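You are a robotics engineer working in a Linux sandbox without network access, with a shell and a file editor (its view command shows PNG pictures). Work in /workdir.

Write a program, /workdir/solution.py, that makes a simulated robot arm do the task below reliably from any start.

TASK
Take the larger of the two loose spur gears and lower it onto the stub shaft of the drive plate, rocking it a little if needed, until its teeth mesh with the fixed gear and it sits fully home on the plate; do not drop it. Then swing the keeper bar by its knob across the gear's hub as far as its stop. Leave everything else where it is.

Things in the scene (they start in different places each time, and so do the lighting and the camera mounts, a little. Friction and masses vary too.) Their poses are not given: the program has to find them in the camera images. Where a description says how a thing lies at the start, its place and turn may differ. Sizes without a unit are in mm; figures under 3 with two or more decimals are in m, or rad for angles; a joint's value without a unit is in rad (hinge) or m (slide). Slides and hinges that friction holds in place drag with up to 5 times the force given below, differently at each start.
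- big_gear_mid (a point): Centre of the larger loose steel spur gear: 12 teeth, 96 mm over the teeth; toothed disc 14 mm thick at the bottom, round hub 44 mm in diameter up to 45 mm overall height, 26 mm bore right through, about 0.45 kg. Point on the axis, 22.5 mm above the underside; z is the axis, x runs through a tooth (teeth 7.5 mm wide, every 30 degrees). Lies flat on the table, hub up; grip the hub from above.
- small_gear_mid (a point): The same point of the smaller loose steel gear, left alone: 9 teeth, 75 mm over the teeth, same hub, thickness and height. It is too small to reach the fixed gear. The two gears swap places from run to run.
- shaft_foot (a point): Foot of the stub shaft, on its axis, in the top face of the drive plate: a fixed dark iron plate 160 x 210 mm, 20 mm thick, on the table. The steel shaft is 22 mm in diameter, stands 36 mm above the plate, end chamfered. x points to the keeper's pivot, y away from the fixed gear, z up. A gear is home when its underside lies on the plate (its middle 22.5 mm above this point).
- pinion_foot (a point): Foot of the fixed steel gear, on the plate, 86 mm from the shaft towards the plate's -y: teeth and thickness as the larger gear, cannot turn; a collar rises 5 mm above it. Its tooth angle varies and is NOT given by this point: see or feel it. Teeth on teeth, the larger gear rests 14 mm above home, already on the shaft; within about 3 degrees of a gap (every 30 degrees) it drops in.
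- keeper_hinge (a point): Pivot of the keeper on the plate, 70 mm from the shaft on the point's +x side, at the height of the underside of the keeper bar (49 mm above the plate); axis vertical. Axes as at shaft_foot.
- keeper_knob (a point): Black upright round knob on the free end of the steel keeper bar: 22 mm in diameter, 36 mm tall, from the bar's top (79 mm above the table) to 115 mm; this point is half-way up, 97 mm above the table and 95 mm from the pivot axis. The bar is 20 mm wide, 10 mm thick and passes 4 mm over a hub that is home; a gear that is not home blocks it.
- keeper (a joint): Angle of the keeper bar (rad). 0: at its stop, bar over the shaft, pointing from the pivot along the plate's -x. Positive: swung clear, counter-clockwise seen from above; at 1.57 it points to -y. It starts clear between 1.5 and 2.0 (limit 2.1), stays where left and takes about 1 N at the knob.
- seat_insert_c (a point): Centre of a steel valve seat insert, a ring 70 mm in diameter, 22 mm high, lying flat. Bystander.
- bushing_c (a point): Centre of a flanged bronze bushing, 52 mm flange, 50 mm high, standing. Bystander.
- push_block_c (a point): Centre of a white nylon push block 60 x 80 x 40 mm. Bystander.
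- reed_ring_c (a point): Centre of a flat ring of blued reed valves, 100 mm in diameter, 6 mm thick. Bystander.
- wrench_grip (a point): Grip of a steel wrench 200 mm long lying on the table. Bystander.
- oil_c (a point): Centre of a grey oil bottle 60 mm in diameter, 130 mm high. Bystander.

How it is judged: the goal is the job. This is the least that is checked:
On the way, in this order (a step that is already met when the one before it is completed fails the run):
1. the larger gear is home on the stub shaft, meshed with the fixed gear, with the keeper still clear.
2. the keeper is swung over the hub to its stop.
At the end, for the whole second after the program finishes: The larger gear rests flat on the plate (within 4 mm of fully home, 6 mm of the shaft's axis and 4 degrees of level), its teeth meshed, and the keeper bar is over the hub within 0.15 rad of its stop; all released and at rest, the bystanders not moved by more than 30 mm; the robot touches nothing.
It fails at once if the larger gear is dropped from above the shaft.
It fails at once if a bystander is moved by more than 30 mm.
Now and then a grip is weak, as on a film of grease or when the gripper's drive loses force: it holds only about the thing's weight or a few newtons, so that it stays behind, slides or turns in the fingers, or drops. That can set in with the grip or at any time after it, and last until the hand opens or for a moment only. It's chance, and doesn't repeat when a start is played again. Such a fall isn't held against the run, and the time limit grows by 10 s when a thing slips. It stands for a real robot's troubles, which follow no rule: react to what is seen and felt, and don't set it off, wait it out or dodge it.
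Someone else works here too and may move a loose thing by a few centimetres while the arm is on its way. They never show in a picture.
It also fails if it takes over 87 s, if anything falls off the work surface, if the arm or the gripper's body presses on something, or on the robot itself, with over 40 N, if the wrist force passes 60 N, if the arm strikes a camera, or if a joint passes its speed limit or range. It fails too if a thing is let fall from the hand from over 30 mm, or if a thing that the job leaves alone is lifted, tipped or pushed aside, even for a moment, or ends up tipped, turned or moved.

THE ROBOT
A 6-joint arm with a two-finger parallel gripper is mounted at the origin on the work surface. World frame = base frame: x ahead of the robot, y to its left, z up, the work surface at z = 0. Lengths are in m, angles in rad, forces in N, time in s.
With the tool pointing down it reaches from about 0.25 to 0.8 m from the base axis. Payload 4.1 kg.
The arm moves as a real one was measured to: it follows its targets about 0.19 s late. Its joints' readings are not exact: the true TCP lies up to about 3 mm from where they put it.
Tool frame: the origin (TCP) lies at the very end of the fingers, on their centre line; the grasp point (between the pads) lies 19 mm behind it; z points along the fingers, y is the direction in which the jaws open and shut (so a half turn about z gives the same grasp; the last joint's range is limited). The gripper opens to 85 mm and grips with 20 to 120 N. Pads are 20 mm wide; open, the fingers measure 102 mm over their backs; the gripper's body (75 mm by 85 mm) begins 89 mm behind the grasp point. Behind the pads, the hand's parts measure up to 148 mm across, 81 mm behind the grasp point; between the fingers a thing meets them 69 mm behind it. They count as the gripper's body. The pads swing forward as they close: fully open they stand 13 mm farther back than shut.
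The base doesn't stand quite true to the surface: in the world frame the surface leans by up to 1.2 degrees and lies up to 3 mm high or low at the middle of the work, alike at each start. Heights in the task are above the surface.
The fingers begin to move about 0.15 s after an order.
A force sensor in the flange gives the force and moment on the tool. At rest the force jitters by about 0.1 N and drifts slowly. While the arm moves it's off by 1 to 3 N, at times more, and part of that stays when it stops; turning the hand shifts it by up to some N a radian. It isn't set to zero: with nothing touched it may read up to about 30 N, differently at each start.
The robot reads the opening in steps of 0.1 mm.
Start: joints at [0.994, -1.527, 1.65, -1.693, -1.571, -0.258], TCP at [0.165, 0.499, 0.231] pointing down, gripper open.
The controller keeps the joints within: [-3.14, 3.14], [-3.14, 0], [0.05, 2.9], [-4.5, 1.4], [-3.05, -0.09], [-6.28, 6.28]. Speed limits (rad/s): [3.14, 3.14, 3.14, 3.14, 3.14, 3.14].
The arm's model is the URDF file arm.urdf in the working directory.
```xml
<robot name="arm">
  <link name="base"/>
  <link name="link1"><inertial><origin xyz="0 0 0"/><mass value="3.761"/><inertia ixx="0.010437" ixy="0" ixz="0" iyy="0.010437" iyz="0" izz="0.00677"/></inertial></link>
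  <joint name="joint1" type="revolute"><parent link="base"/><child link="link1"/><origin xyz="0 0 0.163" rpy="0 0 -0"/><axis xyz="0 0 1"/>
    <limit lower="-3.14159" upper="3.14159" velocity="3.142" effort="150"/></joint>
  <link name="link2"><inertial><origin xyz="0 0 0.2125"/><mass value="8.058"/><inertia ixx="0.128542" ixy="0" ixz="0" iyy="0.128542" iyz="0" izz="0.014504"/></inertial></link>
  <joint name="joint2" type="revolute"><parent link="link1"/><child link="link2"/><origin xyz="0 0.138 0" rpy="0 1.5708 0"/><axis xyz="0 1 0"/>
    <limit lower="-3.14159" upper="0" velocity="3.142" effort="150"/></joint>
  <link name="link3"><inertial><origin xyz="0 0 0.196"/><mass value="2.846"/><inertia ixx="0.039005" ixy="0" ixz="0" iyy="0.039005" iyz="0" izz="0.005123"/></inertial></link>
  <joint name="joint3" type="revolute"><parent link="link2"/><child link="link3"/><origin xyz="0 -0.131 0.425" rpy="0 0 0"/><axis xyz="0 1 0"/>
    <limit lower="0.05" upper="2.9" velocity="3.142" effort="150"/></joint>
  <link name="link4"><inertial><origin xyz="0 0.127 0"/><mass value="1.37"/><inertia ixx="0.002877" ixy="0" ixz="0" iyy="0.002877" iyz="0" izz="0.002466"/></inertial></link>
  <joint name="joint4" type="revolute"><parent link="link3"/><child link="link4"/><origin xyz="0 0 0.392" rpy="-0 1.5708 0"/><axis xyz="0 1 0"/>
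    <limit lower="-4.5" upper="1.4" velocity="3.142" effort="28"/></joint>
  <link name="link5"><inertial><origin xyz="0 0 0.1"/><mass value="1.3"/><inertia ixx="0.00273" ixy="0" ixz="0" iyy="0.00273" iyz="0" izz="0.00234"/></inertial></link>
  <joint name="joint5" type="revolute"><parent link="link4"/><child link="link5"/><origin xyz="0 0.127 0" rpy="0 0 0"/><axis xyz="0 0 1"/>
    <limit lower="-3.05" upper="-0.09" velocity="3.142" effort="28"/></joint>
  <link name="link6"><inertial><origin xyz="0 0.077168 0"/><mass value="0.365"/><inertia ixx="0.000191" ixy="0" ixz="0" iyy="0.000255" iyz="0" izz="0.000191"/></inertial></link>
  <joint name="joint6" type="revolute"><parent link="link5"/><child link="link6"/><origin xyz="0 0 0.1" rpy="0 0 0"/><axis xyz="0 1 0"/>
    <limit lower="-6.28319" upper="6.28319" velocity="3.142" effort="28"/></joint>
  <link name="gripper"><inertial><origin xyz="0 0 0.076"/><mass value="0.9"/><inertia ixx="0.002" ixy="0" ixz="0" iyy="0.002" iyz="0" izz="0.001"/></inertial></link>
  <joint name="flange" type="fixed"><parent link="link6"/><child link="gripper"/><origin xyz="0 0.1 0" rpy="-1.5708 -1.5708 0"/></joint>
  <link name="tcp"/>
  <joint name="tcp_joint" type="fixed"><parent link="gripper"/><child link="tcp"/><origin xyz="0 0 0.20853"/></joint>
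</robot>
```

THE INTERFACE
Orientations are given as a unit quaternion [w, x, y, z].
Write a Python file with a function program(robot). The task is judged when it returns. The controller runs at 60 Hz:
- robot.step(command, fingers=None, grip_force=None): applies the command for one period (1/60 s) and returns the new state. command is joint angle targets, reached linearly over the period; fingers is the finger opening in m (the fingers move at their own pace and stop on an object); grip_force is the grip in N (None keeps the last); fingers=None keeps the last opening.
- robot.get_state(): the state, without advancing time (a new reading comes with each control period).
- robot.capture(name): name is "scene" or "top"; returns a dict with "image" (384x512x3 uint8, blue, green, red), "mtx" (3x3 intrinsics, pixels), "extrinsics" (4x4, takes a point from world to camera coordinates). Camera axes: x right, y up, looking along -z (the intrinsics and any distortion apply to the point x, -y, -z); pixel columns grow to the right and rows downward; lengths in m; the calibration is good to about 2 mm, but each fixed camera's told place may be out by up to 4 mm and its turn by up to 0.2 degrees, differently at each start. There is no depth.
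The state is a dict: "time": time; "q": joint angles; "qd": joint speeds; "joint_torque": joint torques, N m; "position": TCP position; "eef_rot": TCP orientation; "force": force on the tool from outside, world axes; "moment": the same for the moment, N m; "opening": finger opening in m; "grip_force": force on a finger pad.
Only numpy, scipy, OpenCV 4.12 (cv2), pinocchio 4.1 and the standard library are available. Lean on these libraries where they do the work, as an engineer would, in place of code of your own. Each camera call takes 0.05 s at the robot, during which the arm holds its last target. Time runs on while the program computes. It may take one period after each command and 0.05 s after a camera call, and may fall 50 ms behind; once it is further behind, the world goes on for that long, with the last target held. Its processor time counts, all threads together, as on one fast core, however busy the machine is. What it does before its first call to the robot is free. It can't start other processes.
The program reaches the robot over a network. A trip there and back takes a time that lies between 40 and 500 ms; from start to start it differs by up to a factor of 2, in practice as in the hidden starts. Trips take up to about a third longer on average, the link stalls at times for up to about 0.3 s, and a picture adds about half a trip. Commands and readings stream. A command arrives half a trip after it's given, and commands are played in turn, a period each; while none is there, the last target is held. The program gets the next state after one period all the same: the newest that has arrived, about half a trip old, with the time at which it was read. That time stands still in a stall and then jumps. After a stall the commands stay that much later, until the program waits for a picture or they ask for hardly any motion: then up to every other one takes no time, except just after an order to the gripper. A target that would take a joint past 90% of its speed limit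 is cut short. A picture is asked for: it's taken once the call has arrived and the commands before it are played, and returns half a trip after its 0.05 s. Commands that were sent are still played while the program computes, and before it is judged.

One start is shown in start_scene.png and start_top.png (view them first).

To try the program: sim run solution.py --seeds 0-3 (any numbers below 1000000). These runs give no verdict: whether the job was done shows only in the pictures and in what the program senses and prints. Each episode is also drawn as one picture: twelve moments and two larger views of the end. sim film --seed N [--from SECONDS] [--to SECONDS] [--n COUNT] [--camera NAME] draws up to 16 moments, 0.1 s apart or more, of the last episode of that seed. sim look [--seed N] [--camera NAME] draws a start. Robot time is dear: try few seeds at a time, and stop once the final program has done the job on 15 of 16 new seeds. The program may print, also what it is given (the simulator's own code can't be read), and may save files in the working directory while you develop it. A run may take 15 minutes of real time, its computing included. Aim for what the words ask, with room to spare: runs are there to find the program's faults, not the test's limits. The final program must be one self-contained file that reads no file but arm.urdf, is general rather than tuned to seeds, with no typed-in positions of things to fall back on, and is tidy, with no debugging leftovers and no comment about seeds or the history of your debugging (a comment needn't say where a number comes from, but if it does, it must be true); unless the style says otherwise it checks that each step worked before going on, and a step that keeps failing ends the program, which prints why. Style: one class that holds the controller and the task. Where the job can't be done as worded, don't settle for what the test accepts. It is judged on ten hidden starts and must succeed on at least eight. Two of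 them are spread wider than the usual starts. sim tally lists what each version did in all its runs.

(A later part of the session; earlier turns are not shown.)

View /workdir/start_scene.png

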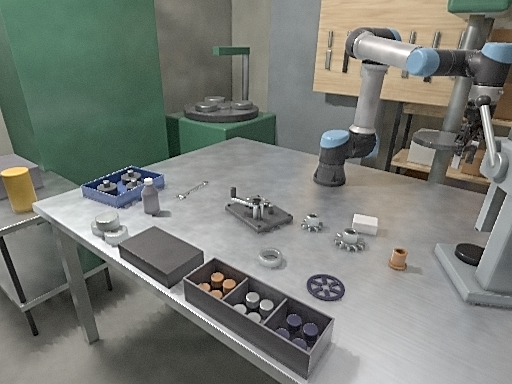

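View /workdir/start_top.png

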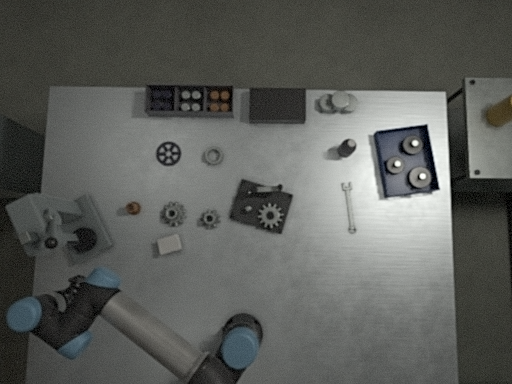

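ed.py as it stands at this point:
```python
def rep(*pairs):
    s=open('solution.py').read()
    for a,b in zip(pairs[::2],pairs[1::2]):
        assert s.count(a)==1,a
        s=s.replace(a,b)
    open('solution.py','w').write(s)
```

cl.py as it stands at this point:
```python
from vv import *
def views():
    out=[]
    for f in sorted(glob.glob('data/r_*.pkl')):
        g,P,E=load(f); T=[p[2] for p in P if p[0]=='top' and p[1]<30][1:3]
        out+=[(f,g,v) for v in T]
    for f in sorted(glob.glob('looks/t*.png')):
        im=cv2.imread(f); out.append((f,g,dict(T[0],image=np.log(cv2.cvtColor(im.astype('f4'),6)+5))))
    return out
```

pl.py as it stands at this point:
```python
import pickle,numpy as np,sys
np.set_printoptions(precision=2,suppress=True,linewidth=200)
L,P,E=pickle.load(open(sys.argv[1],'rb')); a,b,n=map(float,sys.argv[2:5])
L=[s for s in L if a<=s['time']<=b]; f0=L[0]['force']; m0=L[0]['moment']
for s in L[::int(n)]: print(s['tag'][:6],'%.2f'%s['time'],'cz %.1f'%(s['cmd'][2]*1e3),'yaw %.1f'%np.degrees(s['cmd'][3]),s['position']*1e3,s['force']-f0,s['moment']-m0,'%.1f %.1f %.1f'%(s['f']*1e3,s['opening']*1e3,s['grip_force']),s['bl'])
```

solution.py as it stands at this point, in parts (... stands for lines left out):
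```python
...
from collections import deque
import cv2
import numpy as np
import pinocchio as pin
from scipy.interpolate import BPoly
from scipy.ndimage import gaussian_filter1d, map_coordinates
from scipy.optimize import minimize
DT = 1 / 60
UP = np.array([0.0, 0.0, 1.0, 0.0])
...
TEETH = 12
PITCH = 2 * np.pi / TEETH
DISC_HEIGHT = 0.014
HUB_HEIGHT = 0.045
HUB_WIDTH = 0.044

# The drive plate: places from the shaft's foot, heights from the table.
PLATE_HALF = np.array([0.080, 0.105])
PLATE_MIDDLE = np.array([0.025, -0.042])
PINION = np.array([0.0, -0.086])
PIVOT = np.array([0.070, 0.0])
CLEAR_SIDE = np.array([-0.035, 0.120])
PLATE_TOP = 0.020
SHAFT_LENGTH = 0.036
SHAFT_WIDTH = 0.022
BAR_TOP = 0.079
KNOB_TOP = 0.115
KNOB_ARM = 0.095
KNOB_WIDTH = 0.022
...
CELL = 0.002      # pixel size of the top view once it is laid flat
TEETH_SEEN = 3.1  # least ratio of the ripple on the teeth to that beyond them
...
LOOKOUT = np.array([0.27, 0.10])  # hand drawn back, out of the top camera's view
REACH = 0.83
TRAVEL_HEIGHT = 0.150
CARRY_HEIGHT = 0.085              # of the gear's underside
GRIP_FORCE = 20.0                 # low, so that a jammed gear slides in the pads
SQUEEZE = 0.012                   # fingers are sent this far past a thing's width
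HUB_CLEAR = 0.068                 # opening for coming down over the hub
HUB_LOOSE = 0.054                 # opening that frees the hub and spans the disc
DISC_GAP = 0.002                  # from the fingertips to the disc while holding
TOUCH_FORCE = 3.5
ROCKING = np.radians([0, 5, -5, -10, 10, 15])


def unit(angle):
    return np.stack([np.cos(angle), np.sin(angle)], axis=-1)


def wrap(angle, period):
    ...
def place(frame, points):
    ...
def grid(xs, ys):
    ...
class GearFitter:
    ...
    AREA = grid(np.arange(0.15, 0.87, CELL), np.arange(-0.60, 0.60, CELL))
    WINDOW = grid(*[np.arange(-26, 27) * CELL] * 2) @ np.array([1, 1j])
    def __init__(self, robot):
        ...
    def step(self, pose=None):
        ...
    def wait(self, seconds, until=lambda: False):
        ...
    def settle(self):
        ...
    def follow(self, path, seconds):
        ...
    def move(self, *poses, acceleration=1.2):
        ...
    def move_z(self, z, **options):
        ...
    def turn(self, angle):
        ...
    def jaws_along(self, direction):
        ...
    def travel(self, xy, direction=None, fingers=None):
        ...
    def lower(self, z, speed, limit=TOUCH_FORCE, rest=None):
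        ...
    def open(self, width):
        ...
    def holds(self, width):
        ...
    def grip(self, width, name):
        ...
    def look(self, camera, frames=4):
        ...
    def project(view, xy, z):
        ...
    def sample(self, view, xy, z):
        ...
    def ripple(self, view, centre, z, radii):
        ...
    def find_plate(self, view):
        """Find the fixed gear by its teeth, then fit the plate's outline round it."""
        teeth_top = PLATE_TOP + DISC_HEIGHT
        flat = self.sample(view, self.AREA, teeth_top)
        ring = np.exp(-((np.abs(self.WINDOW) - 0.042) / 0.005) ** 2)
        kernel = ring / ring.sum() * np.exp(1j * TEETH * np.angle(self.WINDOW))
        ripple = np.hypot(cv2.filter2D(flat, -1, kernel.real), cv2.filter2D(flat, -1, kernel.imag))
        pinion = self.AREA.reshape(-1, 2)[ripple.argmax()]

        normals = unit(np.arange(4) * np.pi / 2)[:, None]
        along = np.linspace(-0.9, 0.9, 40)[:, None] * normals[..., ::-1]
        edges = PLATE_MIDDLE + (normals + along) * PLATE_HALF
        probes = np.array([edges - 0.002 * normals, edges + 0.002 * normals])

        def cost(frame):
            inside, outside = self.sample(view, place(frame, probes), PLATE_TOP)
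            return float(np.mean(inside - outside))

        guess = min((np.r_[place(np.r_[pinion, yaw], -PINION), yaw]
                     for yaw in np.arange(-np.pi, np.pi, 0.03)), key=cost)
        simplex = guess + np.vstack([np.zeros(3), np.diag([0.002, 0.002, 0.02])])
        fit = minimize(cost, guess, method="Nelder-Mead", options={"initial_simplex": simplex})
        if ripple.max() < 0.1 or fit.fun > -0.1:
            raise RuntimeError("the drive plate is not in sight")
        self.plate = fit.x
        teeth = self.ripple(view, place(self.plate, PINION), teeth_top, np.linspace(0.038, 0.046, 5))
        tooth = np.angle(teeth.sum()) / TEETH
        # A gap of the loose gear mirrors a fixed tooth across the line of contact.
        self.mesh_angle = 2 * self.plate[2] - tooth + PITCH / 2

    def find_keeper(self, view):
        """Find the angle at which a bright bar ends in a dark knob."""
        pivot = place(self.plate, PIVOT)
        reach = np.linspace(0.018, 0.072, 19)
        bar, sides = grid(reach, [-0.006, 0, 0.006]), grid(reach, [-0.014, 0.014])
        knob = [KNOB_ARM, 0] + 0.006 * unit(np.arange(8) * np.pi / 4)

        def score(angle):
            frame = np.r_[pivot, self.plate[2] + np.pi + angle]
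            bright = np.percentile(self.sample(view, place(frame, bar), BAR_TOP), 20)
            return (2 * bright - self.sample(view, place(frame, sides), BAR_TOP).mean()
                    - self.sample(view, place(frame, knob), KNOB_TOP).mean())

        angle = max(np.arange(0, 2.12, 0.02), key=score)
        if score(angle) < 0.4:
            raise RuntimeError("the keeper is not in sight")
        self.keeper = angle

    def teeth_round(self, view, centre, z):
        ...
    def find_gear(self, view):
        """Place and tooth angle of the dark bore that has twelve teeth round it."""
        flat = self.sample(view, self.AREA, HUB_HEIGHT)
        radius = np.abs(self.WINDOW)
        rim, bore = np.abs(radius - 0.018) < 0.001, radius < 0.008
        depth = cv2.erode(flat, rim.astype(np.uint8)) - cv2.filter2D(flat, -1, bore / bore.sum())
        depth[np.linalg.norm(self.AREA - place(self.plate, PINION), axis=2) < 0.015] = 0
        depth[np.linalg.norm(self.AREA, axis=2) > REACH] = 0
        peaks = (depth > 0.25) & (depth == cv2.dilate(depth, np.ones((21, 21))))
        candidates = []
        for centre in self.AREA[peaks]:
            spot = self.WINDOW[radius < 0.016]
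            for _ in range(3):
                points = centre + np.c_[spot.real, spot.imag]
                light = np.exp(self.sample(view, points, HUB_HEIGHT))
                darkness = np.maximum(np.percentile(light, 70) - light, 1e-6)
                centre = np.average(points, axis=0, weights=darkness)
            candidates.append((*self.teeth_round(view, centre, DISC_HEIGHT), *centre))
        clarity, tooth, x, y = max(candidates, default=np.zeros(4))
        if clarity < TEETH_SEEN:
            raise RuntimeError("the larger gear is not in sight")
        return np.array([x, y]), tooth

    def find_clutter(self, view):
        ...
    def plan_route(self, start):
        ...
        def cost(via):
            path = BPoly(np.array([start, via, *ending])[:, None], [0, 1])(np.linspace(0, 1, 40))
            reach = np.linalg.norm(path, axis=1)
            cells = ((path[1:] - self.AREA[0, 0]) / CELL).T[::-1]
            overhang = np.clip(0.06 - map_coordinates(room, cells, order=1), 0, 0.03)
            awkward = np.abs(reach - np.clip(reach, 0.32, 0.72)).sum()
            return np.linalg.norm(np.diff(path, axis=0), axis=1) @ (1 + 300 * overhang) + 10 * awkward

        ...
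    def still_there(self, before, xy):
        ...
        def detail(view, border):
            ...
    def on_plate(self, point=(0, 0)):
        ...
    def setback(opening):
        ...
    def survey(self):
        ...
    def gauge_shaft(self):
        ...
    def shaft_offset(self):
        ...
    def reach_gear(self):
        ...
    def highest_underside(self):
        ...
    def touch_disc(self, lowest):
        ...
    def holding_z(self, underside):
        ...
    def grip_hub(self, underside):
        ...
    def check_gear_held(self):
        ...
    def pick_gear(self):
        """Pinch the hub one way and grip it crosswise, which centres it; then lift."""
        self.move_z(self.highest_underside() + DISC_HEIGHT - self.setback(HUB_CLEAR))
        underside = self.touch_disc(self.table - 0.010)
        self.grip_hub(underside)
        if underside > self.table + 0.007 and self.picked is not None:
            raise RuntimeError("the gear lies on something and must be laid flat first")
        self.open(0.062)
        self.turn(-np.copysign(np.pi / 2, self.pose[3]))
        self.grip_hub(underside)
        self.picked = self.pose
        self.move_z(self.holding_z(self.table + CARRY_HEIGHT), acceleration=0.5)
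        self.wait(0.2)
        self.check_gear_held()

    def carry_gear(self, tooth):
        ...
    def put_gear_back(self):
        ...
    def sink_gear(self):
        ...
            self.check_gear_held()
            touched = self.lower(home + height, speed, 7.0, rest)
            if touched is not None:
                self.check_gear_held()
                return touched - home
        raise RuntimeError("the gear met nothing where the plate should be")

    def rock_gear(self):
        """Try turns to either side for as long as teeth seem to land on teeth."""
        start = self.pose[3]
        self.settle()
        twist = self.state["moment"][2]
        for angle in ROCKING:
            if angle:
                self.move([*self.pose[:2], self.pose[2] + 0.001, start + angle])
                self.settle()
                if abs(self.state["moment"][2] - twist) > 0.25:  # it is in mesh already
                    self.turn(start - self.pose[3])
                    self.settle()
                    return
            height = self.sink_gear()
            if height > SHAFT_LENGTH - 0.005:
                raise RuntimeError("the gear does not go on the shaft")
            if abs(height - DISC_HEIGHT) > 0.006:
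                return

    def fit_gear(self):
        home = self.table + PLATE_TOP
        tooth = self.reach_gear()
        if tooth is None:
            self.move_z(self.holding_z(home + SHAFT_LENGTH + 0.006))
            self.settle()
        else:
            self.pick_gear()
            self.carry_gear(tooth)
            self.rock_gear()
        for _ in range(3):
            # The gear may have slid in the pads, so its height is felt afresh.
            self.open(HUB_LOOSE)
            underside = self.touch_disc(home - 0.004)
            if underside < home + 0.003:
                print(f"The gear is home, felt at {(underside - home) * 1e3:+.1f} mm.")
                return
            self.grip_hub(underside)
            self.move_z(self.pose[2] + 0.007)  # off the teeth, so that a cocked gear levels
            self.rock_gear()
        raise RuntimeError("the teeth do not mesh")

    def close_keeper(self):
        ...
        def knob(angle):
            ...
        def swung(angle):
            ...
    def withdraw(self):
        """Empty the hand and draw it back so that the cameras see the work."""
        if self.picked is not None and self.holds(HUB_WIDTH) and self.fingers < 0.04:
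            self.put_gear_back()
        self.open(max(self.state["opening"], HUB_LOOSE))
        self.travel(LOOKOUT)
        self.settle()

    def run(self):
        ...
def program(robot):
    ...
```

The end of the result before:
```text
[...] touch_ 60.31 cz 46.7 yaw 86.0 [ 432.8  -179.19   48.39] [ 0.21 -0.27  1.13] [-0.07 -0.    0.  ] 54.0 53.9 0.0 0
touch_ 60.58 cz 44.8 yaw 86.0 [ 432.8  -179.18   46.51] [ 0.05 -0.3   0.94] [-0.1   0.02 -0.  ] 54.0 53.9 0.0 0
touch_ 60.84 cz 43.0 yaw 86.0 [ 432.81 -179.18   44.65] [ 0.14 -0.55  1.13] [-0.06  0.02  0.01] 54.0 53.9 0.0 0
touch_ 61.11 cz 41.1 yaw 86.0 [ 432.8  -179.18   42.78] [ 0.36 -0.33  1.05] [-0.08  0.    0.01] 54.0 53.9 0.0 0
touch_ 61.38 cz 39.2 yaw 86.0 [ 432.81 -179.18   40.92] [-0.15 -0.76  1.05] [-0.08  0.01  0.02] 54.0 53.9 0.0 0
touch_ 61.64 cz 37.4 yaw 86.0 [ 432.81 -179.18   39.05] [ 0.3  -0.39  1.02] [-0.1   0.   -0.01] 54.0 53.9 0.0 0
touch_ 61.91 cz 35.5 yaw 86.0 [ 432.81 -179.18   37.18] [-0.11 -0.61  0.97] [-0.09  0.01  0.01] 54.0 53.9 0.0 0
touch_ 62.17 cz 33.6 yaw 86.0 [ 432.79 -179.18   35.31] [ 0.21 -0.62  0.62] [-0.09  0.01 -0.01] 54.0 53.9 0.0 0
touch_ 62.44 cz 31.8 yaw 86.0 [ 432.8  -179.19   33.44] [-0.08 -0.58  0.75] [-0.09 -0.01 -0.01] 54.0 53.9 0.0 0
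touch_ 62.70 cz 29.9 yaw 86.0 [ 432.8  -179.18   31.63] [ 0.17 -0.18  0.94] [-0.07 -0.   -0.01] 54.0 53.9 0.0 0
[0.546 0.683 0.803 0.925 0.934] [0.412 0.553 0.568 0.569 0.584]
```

```bash
cd /workdir; python3 - <<'E'
from ed import rep
s=open('solution.py').read()
def cut(a,b): return s[s.index(a):s.index(b)]
rep(cut('    def rock_gear','    def fit_gear'),'''    def rock_gear(self):
        """Lower the gear, turning it to either side while teeth seem to land on teeth."""
        start = self.pose[3]
        self.settle()
        twist = self.state["moment"][2]
        for angle in ROCKING:
            engaged = False
            if angle:
                self.move_z(self.pose[2] + 0.002, acceleration=0.2)
                self.turn(start + angle - self.pose[3])
                self.settle()
                # A gear that hangs low in the hand may be in mesh already, and resists.
                engaged = abs(self.state["moment"][2] - twist) > 0.25
                if engaged:
                    self.turn(start - self.pose[3])
            height = self.sink_gear()
            if height > SHAFT_LENGTH - 0.005:
                raise RuntimeError("the gear does not go on the shaft")
            if engaged or abs(height - DISC_HEIGHT) > 0.006:
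                return

    def regrip_on_shaft(self, underside):
        """Lift a gear that sits cocked on the fixed teeth, and give way to its side load."""
        rest = self.settle()
        self.grip_hub(underside)
        self.move_z(self.pose[2] + 0.007)
        side_load = (self.settle() - rest)[:2]
        self.move(self.pose + [*np.clip(side_load * GIVE, -0.002, 0.002), 0, 0])

''',
'''            self.grip_hub(underside)
            self.move_z(self.pose[2] + 0.007)  # off the teeth, so that a cocked gear levels
''','''            self.regrip_on_shaft(underside)
''',
'if engaged or abs(height - DISC_HEIGHT) > 0.006:','if engaged or height < DISC_HEIGHT - 0.006:',
'TOUCH_FORCE = 3.5\n','TOUCH_FORCE = 3.5\nGIVE = 0.0003                     # m that the hand yields per N of side load\n',
'''        teeth = self.ripple(view, place(self.plate, PINION), teeth_top, np.linspace(0.038, 0.046, 5))
        tooth = np.angle(teeth.sum()) / TEETH
''','''        pinion = place(self.plate, PINION)
        teeth = self.ripple(view, pinion, teeth_top, np.linspace(0.038, 0.046, 5))
        tooth = np.angle(teeth.sum()) / TEETH
''',
'''            return np.linalg.norm(np.diff(path, axis=0), axis=1) @ (1 + 300 * overhang) + 10 * awkward
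''','''            lengths = np.linalg.norm(np.diff(path, axis=0), axis=1)
            return lengths @ (1 + 300 * overhang) + 10 * awkward
''',
'score(angle) < 0.4','score(angle) < 0.3','depth > 0.25','depth > 0.18',
'''        if self.picked is not None and self.holds(HUB_WIDTH) and self.fingers < 0.04:''',
'''        gripping_hub = self.fingers == HUB_WIDTH - SQUEEZE and self.holds(HUB_WIDTH)
        if gripping_hub and self.picked is not None:''',
'CLEAR_SIDE = np.array([-0.035, 0.120])','CLEAR_SIDE = np.array([-0.035, 0.120])  # way in that misses the keeper\'s posts')
from cl import *
P=[];N=[]
for f,g,v in views():
    if 'looks' in f: g.find_plate(v)
    C=[]
    def tr(v,c,z):
        r=S.GearFitter.teeth_round(g,v,c,z); C.append(r[0]); return r
    g.teeth_round=tr; g.find_gear(v); C.sort(); P.append(C[-1]); N+=C[:-1]
print(np.sort(P)[:4],np.sort(N)[-4:])
E
(cat solution.py; echo "MODE='b'"; sed '/#INJECT/r inject.txt' addon.py) > inj.py; sim run inj.py --seeds 6
```

```text
[3.726 3.813 4.007 4.208] [2.45  2.803 2.842 3.498]
seed 6: ran (72.06 s, 0.09 s of it while the program computed)
  peaks (forces smoothed over 0.04 s; joint_speed as a share of its limit): {'wrist_N': 29.71, 'joint_speed': 0.7}
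  printed:
    0.0 survey [ 0.4316 -0.1833 -0.0706  1.8   ]
    14.6 gauge_shaft [0.0012 0.0041 0.0006]
       clarity 3.7 [ 0.5315 -0.0051]
    14.6 find_gear [ 0.5315 -0.0051 -0.2486]
    18.4 still_there True
    21.0 touch_disc 0.0015
    26.4 pick_gear None
    32.2 sink_gear 0.0153
    Fitting the gear: injected.
       clarity 6.3 [ 0.4316 -0.1833]
    43.8 touch_disc 0.0336
    47.3 sink_gear 0.0181
    48.9 sink_gear 0.0179
    50.8 sink_gear 0.018
    52.8 sink_gear 0.0134
    55.9 sink_gear 0.0111
    58.9 touch_disc 0.0208
    The gear is home, felt at +0.8 mm.
    The keeper is at its stop, felt 0.8 mm from where expected.
    70.6 close_keeper None
    data/r_75451_4111.pkl
seed 6 drawn, picture: /workdir/pics/film_26_6.png
1 run
```

```bash
cd /workdir; python3 - <<'E'
from ed import rep
rep('depth > 0.18','depth > 0.25',
'''                # A gear that hangs low in the hand may be in mesh already, and resists.
                engaged = abs(self.state["moment"][2] - twist) > 0.25
                if engaged:
                    self.turn(start - self.pose[3])
''','''                # Teeth that resist are in mesh already: ease back off the flank.
                twist = self.state["moment"][2] - rest
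                engaged = abs(twist) > 0.25
                if engaged:
                    self.turn(np.copysign(np.radians(4.5), twist))
''','        twist = self.state["moment"][2]\n','        rest = self.state["moment"][2]\n')
E
(cat solution.py; echo "MODE='b'"; sed '/#INJECT/r inject.txt' addon.py) > inj.py; sim run inj.py --seeds 6
```

```text
seed 6: ran (72.04 s, 0.07 s of it while the program computed)
  peaks (forces smoothed over 0.04 s; joint_speed as a share of its limit): {'wrist_N': 29.71, 'joint_speed': 0.7}
  printed:
    0.0 survey [ 0.4316 -0.1833 -0.0706  1.8   ]
    14.6 gauge_shaft [0.0012 0.0041 0.0006]
       clarity 3.7 [ 0.5315 -0.0051]
    14.6 find_gear [ 0.5315 -0.0051 -0.2486]
    18.4 still_there True
    21.0 touch_disc 0.0015
    26.4 pick_gear None
    32.2 sink_gear 0.0153
    Fitting the gear: injected.
       clarity 6.3 [ 0.4316 -0.1833]
    43.8 touch_disc 0.0336
    47.3 sink_gear 0.0181
    48.9 sink_gear 0.0179
    50.8 sink_gear 0.018
    52.8 sink_gear 0.0134
    55.7 sink_gear 0.0111
    58.7 touch_disc 0.0208
    The gear is home, felt at +0.8 mm.
    The keeper is at its stop, felt 0.9 mm from where expected.
    70.6 close_keeper None
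    data/r_75451_4111.pkl
seed 6 drawn, picture: /workdir/pics/film_27_6.png
1 run
```

```bash
cd /workdir; python3 pl.py data/r_75451_4111.pkl 44.3 47 24;  python3 pl.py data/r_75451_4111.pkl 44.3 56.6 8 | tail -40
```

```text
 44.31 cz 47.3 yaw 86.0 [ 432.8  -179.14   44.5 ] [0. 0. 0.] [0. 0. 0.] 54.0 53.9 0.1 0
 44.71 cz 47.3 yaw 86.0 [ 432.8  -179.14   47.18] [ 0.   -0.18  0.09] [0.01 0.02 0.  ] 32.0 53.9 0.2 0
 45.11 cz 47.4 yaw 86.0 [ 433.52 -177.19   47.66] [-0.67 21.19 19.51] [ 6.64  0.25 -0.09] 32.0 45.3 17.3 0
 45.51 cz 54.3 yaw 86.0 [ 432.64 -178.02   52.43] [ 0.57  6.02 -4.49] [ 1.99 -0.13  0.  ] 32.0 43.3 20.1 0
 45.91 cz 54.3 yaw 86.0 [ 432.51 -178.13   53.69] [ 0.62  5.57 -5.11] [ 1.88 -0.17 -0.  ] 32.0 43.2 20.4 0
 46.31 cz 54.3 yaw 86.0 [ 432.51 -178.14   53.71] [ 0.67  5.72 -5.28] [ 1.87 -0.18 -0.  ] 32.0 43.2 20.4 0
sink_g 46.71 cz 54.3 yaw 86.0 [ 432.66 -177.63   53.9 ] [ 0.3   1.3  -4.49] [ 0.52 -0.14  0.  ] 32.0 43.2 20.8 0
 51.38 cz 54.7 yaw 76.0 [ 432.73 -177.24   54.33] [ 0.32  1.   -3.72] [ 0.09 -0.02  0.02] 32.0 43.2 21.0 0
 51.51 cz 54.7 yaw 76.0 [ 432.71 -177.22   54.39] [ 0.07  1.01 -3.86] [ 0.13 -0.03  0.03] 32.0 43.2 21.0 0
 51.64 cz 54.7 yaw 76.0 [ 432.72 -177.22   54.4 ] [ 0.41  1.17 -4.03] [ 0.14 -0.03  0.04] 32.0 43.2 21.0 0
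 51.77 cz 54.7 yaw 76.0 [ 432.72 -177.22   54.4 ] [ 0.37  1.12 -3.75] [ 0.15 -0.04  0.04] 32.0 43.2 21.0 0
sink_g 51.91 cz 54.7 yaw 76.0 [ 432.72 -177.22   54.42] [ 0.31  1.02 -4.13] [ 0.15 -0.02  0.03] 32.0 43.2 21.0 0
sink_g 52.04 cz 53.3 yaw 76.0 [ 432.72 -177.22   54.39] [ 0.14  1.11 -3.94] [ 0.14 -0.04  0.02] 32.0 43.2 21.0 0
sink_g 52.17 cz 51.8 yaw 76.0 [ 432.75 -177.23   53.79] [ 0.45  1.09 -3.71] [ 0.13 -0.09  0.02] 32.0 43.2 21.0 0
sink_g 52.31 cz 50.3 yaw 76.0 [ 432.74 -177.23   52.56] [ 0.48  0.98 -3.77] [ 0.14 -0.09  0.04] 32.0 43.2 21.0 0
sink_g 52.44 cz 48.9 yaw 76.0 [ 432.71 -177.21   51.15] [ 0.15  1.08 -3.55] [ 0.16  0.01 -0.  ] 32.0 43.2 21.0 0
sink_g 52.58 cz 47.4 yaw 76.0 [ 432.69 -177.2    49.68] [ 0.21  1.08 -3.25] [0.19 0.05 0.01] 32.0 43.2 21.1 0
sink_g 52.70 cz 45.9 yaw 76.0 [ 432.7  -177.22   48.32] [-0.11  1.5  -3.  ] [0.2  0.05 0.01] 32.0 43.2 21.1 0
sink_g 52.84 cz 48.1 yaw 76.0 [ 432.85 -177.38   47.01] [-2.31  1.37  6.47] [ 0.62  0.71 -0.04] 32.0 43.2 20.4 0
 52.98 cz 49.2 yaw 76.0 [ 432.77 -177.6    46.32] [-2.81 -0.17  3.63] [ 0.12  0.86 -0.07] 32.0 43.1 19.2 0
 53.10 cz 50.1 yaw 76.0 [ 432.66 -177.31   47.42] [-0.44  0.78 -4.04] [-0.03  0.11  0.02] 32.0 43.1 20.4 0
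 53.24 cz 50.1 yaw 78.0 [ 432.68 -177.3    49.  ] [-0.01  0.71 -4.02] [-0.02  0.13  0.02] 32.0 43.1 20.4 0
 53.38 cz 50.1 yaw 84.9 [ 432.57 -177.24   49.53] [-1.74  1.19 -3.63] [ 0.18  0.64 -0.12] 32.0 43.1 20.5 0
 53.51 cz 50.1 yaw 92.5 [ 431.88 -176.92   49.32] [-6.04  2.5  -1.48] [ 0.65  2.02 -0.7 ] 32.0 43.1 21.7 0
 53.64 cz 50.1 yaw 95.9 [ 432.89 -177.4    49.93] [ 2.35  0.14 -1.73] [-0.05 -0.73 -0.97] 32.0 43.1 23.5 0
 53.77 cz 50.1 yaw 96.0 [ 433.09 -177.44   50.11] [ 2.19 -0.44 -0.63] [ 0.05 -0.64 -0.91] 32.0 43.1 23.7 0
 53.91 cz 50.1 yaw 96.0 [ 433.08 -177.46   50.13] [ 3.02 -0.17 -0.47] [ 0.12 -0.74 -0.83] 32.0 43.1 22.7 0
 54.04 cz 50.1 yaw 96.0 [ 433.09 -177.45   50.13] [ 1.89 -0.46 -0.56] [ 0.07 -0.26 -0.8 ] 32.0 43.1 22.1 0
 54.17 cz 50.1 yaw 96.0 [ 433.09 -177.44   50.13] [ 2.4  -0.18 -0.39] [ 0.11 -0.54 -0.82] 32.0 43.1 22.0 0
 54.30 cz 50.1 yaw 94.9 [ 433.09 -177.43   50.14] [ 2.33  0.06 -0.55] [ 0.09 -0.53 -0.84] 32.0 43.1 22.0 0
 54.44 cz 50.1 yaw 91.6 [ 433.09 -177.43   50.13] [ 2.62 -0.53 -0.86] [ 0.05 -0.64 -0.62] 32.0 43.1 22.1 0
sink_g 54.57 cz 50.1 yaw 91.5 [ 433.1  -177.38   50.05] [ 2.87 -1.25 -3.81] [-0.19 -0.98  0.  ] 32.0 43.1 22.0 0
sink_g 54.71 cz 50.1 yaw 91.5 [ 433.13 -177.39   50.04] [ 3.36 -1.62 -3.83] [-0.19 -1.09 -0.  ] 32.0 43.1 22.0 0
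sink_g 54.84 cz 50.1 yaw 91.5 [ 433.14 -177.39   50.05] [ 3.63 -1.57 -4.03] [-0.18 -1.11 -0.02] 32.0 43.1 22.0 0
sink_g 54.98 cz 49.9 yaw 91.5 [ 433.15 -177.39   50.04] [ 3.56 -1.64 -3.78] [-0.18 -1.12  0.  ] 32.0 43.1 22.0 0
sink_g 55.11 cz 48.5 yaw 91.5 [ 433.14 -177.41   50.  ] [ 3.04 -1.38 -3.33] [-0.22 -1.01 -0.01] 32.0 43.1 22.1 0
sink_g 55.23 cz 47.0 yaw 91.5 [ 433.15 -177.45   49.37] [ 3.27 -1.77 -3.01] [-0.27 -0.98 -0.01] 32.0 43.1 22.1 0
sink_g 55.38 cz 45.5 yaw 91.5 [ 433.17 -177.47   48.06] [ 3.46 -1.76 -2.67] [-0.35 -1.07 -0.01] 32.0 43.1 22.1 0
sink_g 55.51 cz 44.1 yaw 91.5 [ 433.2  -177.5    46.69] [ 3.8  -1.8  -3.11] [-0.38 -1.14 -0.01] 32.0 43.1 22.1 0
sink_g 55.64 cz 42.6 yaw 91.5 [ 433.23 -177.54   45.25] [ 3.82 -2.12 -2.63] [-0.46 -1.21 -0.03] 32.0 43.1 22.1 0
 55.77 cz 45.8 yaw 91.5 [ 433.48 -177.79   44.26] [ 0.33 -1.94 10.23] [ 0.14 -0.07 -0.04] 54.0 43.1 22.0 0
 55.91 cz 45.8 yaw 91.5 [ 433.27 -177.62   44.67] [ 3.74 -1.83 -3.33] [-0.35 -1.19 -0.01] 54.0 43.1 21.4 0
touch_ 56.03 cz 45.8 yaw 91.5 [ 432.95 -177.5    45.37] [-0.18 -0.86  0.62] [-0.09  0.03 -0.01] 54.0 53.9 0.0 0
touch_ 56.13 cz 45.6 yaw 91.5 [ 432.96 -177.51   45.67] [-0.32 -0.79  0.39] [-0.08  0.02 -0.02] 54.0 53.9 0.0 1
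touch_ 56.31 cz 45.2 yaw 91.5 [ 432.95 -177.48   45.79] [-0.3  -0.82  0.57] [-0.1   0.03 -0.01] 54.0 53.9 0.0 0
touch_ 56.44 cz 44.3 yaw 91.5 [ 432.94 -177.49   45.68] [-0.28 -0.73  0.65] [-0.08  0.04 -0.  ] 54.0 53.9 0.0 0
touch_ 56.58 cz 43.4 yaw 91.5 [ 432.95 -177.49   45.21] [-0.36 -0.83  0.84] [-0.08  0.03 -0.01] 54.0 53.9 0.0 0
```

```bash
cd /workdir; sim run solution.py --seeds 200-207 | grep -v drawn
```

```text
seed 200: ran (61.16 s)
  peaks (forces smoothed over 0.04 s; joint_speed as a share of its limit): {'wrist_N': 18.16, 'joint_speed': 0.63}
  printed:
    Fitting the gear: the gear slipped out of the fingers.
    The gear is home, felt at +0.8 mm.
    The keeper is at its stop, felt 0.7 mm from where expected.
seed 201: ran (46.93 s)
  peaks (forces smoothed over 0.04 s; joint_speed as a share of its limit): {'wrist_N': 26.26, 'joint_speed': 0.67}
  printed:
    The gear is home, felt at +0.8 mm.
    The keeper is at its stop, felt 0.8 mm from where expected.
seed 202: ran (48.81 s)
  peaks (forces smoothed over 0.04 s; joint_speed as a share of its limit): {'wrist_N': 26.49, 'joint_speed': 0.65}
  printed:
    The gear is home, felt at +0.9 mm.
    The keeper is at its stop, felt 1.0 mm from where expected.
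seed 203: ran (52.05 s)
  peaks (forces smoothed over 0.04 s; joint_speed as a share of its limit): {'wrist_N': 19.23, 'joint_speed': 0.64}; upsets: ['big_gear was moved 23 mm at 15.8 s']
  printed:
    Fitting the gear: the gear has been moved.
    The gear is home, felt at +0.9 mm.
    The keeper is at its stop, felt 0.9 mm from where expected.
seed 204: ran (47.04 s)
  peaks (forces smoothed over 0.04 s; joint_speed as a share of its limit): {'wrist_N': 20.14, 'joint_speed': 0.66}
  printed:
    The gear is home, felt at +0.8 mm.
    The keeper is at its stop, felt 0.9 mm from where expected.
seed 205: ran (46.94 s)
  peaks (forces smoothed over 0.04 s; joint_speed as a share of its limit): {'wrist_N': 23.82, 'joint_speed': 0.62}; upsets: ['big_gear was moved 21 mm at 2.0 s']
  printed:
    The gear is home, felt at +0.8 mm.
    The keeper is at its stop, felt 0.8 mm from where expected.
seed 206: ran (52.33 s)
  peaks (forces smoothed over 0.04 s; joint_speed as a share of its limit): {'wrist_N': 17.02, 'joint_speed': 0.62}; upsets: ['big_gear was moved 22 mm at 16.0 s']
  printed:
    Fitting the gear: the gear has been moved.
    The gear is home, felt at +0.8 mm.
    The keeper is at its stop, felt 0.9 mm from where expected.
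seed 207: ran (61.67 s)
  peaks (forces smoothed over 0.04 s; joint_speed as a share of its limit): {'wrist_N': 24.6, 'joint_speed': 0.66}; upsets: ['big_gear was moved 16 mm at 1.8 s']
  printed:
    Fitting the gear: the gear slipped out of the fingers.
    The gear is home, felt at +0.8 mm.
    The keeper is at its stop, felt 0.8 mm from where expected.
8 run
```

```bash
cd /workdir; sim run solution.py --seeds 208-215 | grep -v drawn; sim tally; python3 - <<'E'
import cv2,glob,numpy as np
T=[]
for s in range(200,216):
    a=cv2.imread(glob.glob(f'pics/film_*_{s}.png')[0])[840:1040,740:1100]; a=cv2.resize(a,None,fx=1.5,fy=1.5,interpolation=cv2.INTER_CUBIC); cv2.putText(a,str(s),(4,18),0,.6,(0,255,255),2); T.append(a)
cv2.imwrite('t.png',np.vstack([np.hstack(T[i:i+4]) for i in range(0,16,4)]))
E
```

View /workdir/t.png

```text
seed 208: ran (48.23 s)
  peaks (forces smoothed over 0.04 s; joint_speed as a share of its limit): {'wrist_N': 22.68, 'joint_speed': 0.62}
  printed:
    The gear is home, felt at +0.8 mm.
    The keeper is at its stop, felt 1.0 mm from where expected.
seed 209: ran (44.16 s)
  peaks (forces smoothed over 0.04 s; joint_speed as a share of its limit): {'wrist_N': 16.44, 'joint_speed': 0.62}
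  printed:
    The gear is home, felt at +0.9 mm.
    The keeper is at its stop, felt 0.9 mm from where expected.
seed 210: ran (46.01 s)
  peaks (forces smoothed over 0.04 s; joint_speed as a share of its limit): {'wrist_N': 27.28, 'joint_speed': 0.68}; upsets: ['big_gear was moved 23 mm at 2.5 s']
  printed:
    The gear is home, felt at +0.8 mm.
    The keeper is at its stop, felt 0.8 mm from where expected.
seed 211: ran (56.75 s)
  peaks (forces smoothed over 0.04 s; joint_speed as a share of its limit): {'wrist_N': 18.74, 'joint_speed': 0.67}; upsets: ['big_gear was moved 22 mm at 16.5 s']
  printed:
    Fitting the gear: the gear has been moved.
    The gear is home, felt at +0.8 mm.
    The keeper is at its stop, felt 1.1 mm from where expected.
seed 212: ran (47.72 s)
  peaks (forces smoothed over 0.04 s; joint_speed as a share of its limit): {'wrist_N': 27.77, 'joint_speed': 0.64}
  printed:
    The gear is home, felt at +0.8 mm.
    The keeper is at its stop, felt 1.0 mm from where expected.
seed 213: ran (46.16 s)
  peaks (forces smoothed over 0.04 s; joint_speed as a share of its limit): {'wrist_N': 19.75, 'joint_speed': 0.63}
  printed:
    The gear is home, felt at +0.8 mm.
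    The keeper is at its stop, felt 0.7 mm from where expected.
seed 214: ran (53.52 s, 0.05 s of it while the program computed)
  peaks (forces smoothed over 0.04 s; joint_speed as a share of its limit): {'wrist_N': 26.45, 'joint_speed': 0.67}; upsets: ['big_gear was moved 24 mm at 17.0 s']
  printed:
    Fitting the gear: the gear has been moved.
    The gear is home, felt at +0.8 mm.
    The keeper is at its stop, felt 0.9 mm from where expected.
seed 215: ran (50.14 s)
  peaks (forces smoothed over 0.04 s; joint_speed as a share of its limit): {'wrist_N': 32.86, 'joint_speed': 0.71}; upsets: ['big_gear was moved 25 mm at 2.3 s']
  printed:
    The gear is home, felt at +0.8 mm.
    The keeper is at its stop, felt 0.7 mm from where expected.
8 run
versions 1-1: 4 runs
version 2, exp.py: 1 runs, on seeds 0; peak wrist force 35 N, highest fall 0 mm, largest shift of a thing to be left alone 0 mm
version 3, dev.py: 2 runs, on seeds 0-1; peak wrist force 28 N, highest fall 7 mm, largest shift of a thing to be left alone 0 mm
version 4, dev.py: 4 runs, on seeds 0-3; peak wrist force 31 N, highest fall 0 mm, largest shift of a thing to be left alone 0 mm
version 5, inj.py: 2 runs, on seeds 3-4; peak wrist force 31 N, highest fall 0 mm, largest shift of a thing to be left alone 0 mm
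version 6, dev.py: 8 runs, on seeds 10-17; peak wrist force 22 N, highest fall 37 mm, largest shift of a thing to be left alone 0 mm
version 7, inj.py: 1 runs, on seeds 5; peak wrist force 15 N, highest fall 0 mm, largest shift of a thing to be left alone 0 mm
version 8, inj.py: 1 runs, on seeds 6; peak wrist force 43 N, highest fall 1 mm, largest shift of a thing to be left alone 0 mm
version 9, inj.py: 1 runs, on seeds 7; peak wrist force 25 N, highest fall 45 mm, largest shift of a thing to be left alone 0 mm
version 10, inj.py: 1 runs, on seeds 6; peak wrist force 30 N, highest fall 5 mm, largest shift of a thing to be left alone 0 mm
version 11, inj.py: 1 runs, on seeds 6; peak wrist force 30 N, highest fall 0 mm, largest shift of a thing to be left alone 0 mm
version 12, inj.py: 1 runs, on seeds 6; peak wrist force 30 N, highest fall 0 mm, largest shift of a thing to be left alone 0 mm
version 13, solution.py as it stands: 16 runs, on seeds 200-215; peak wrist force 33 N, highest fall 0 mm, largest shift of a thing to be left alone 0 mm
```

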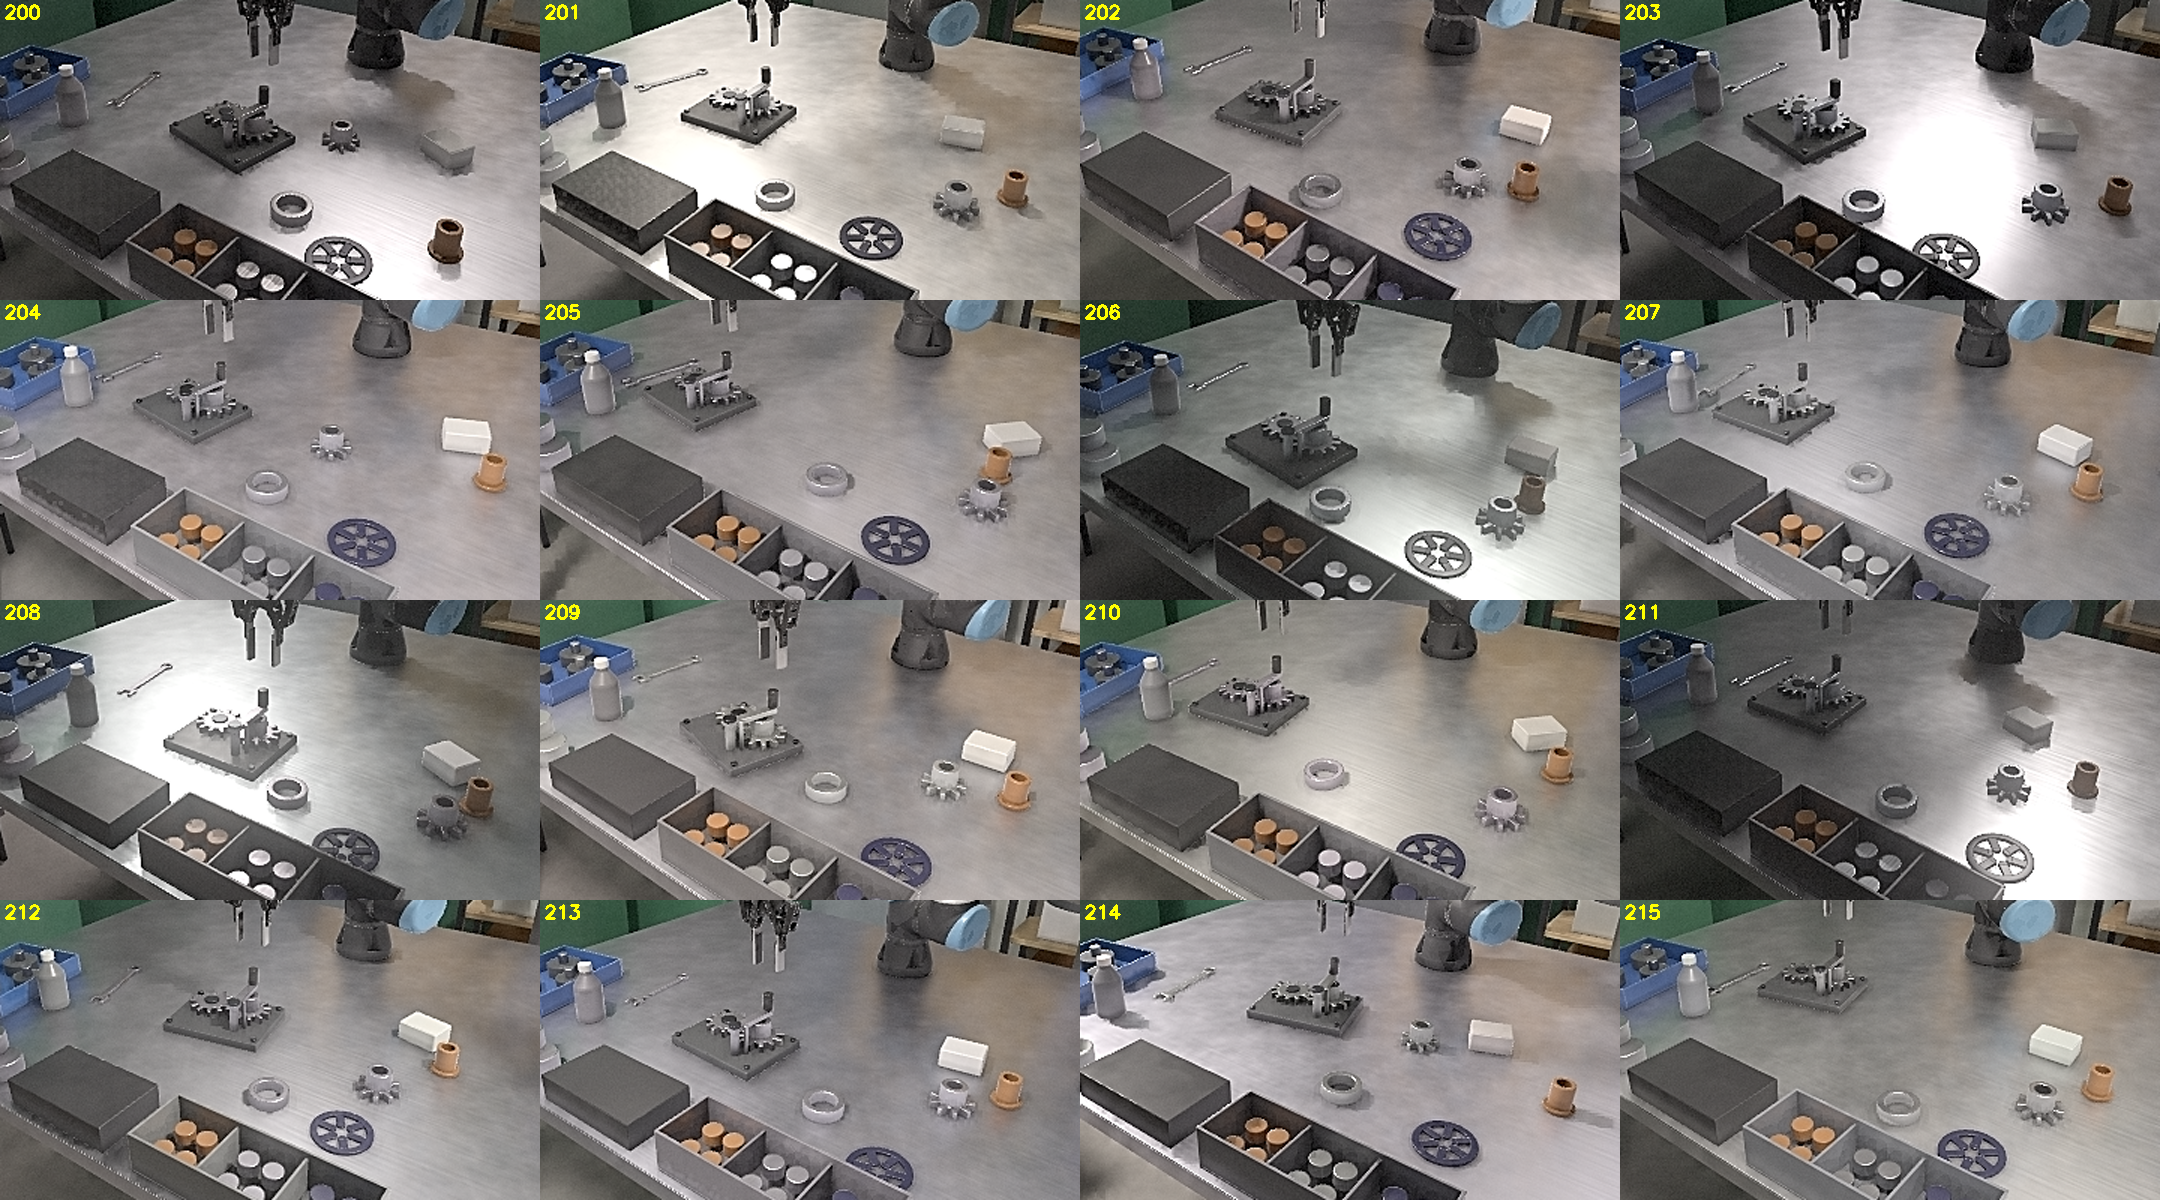

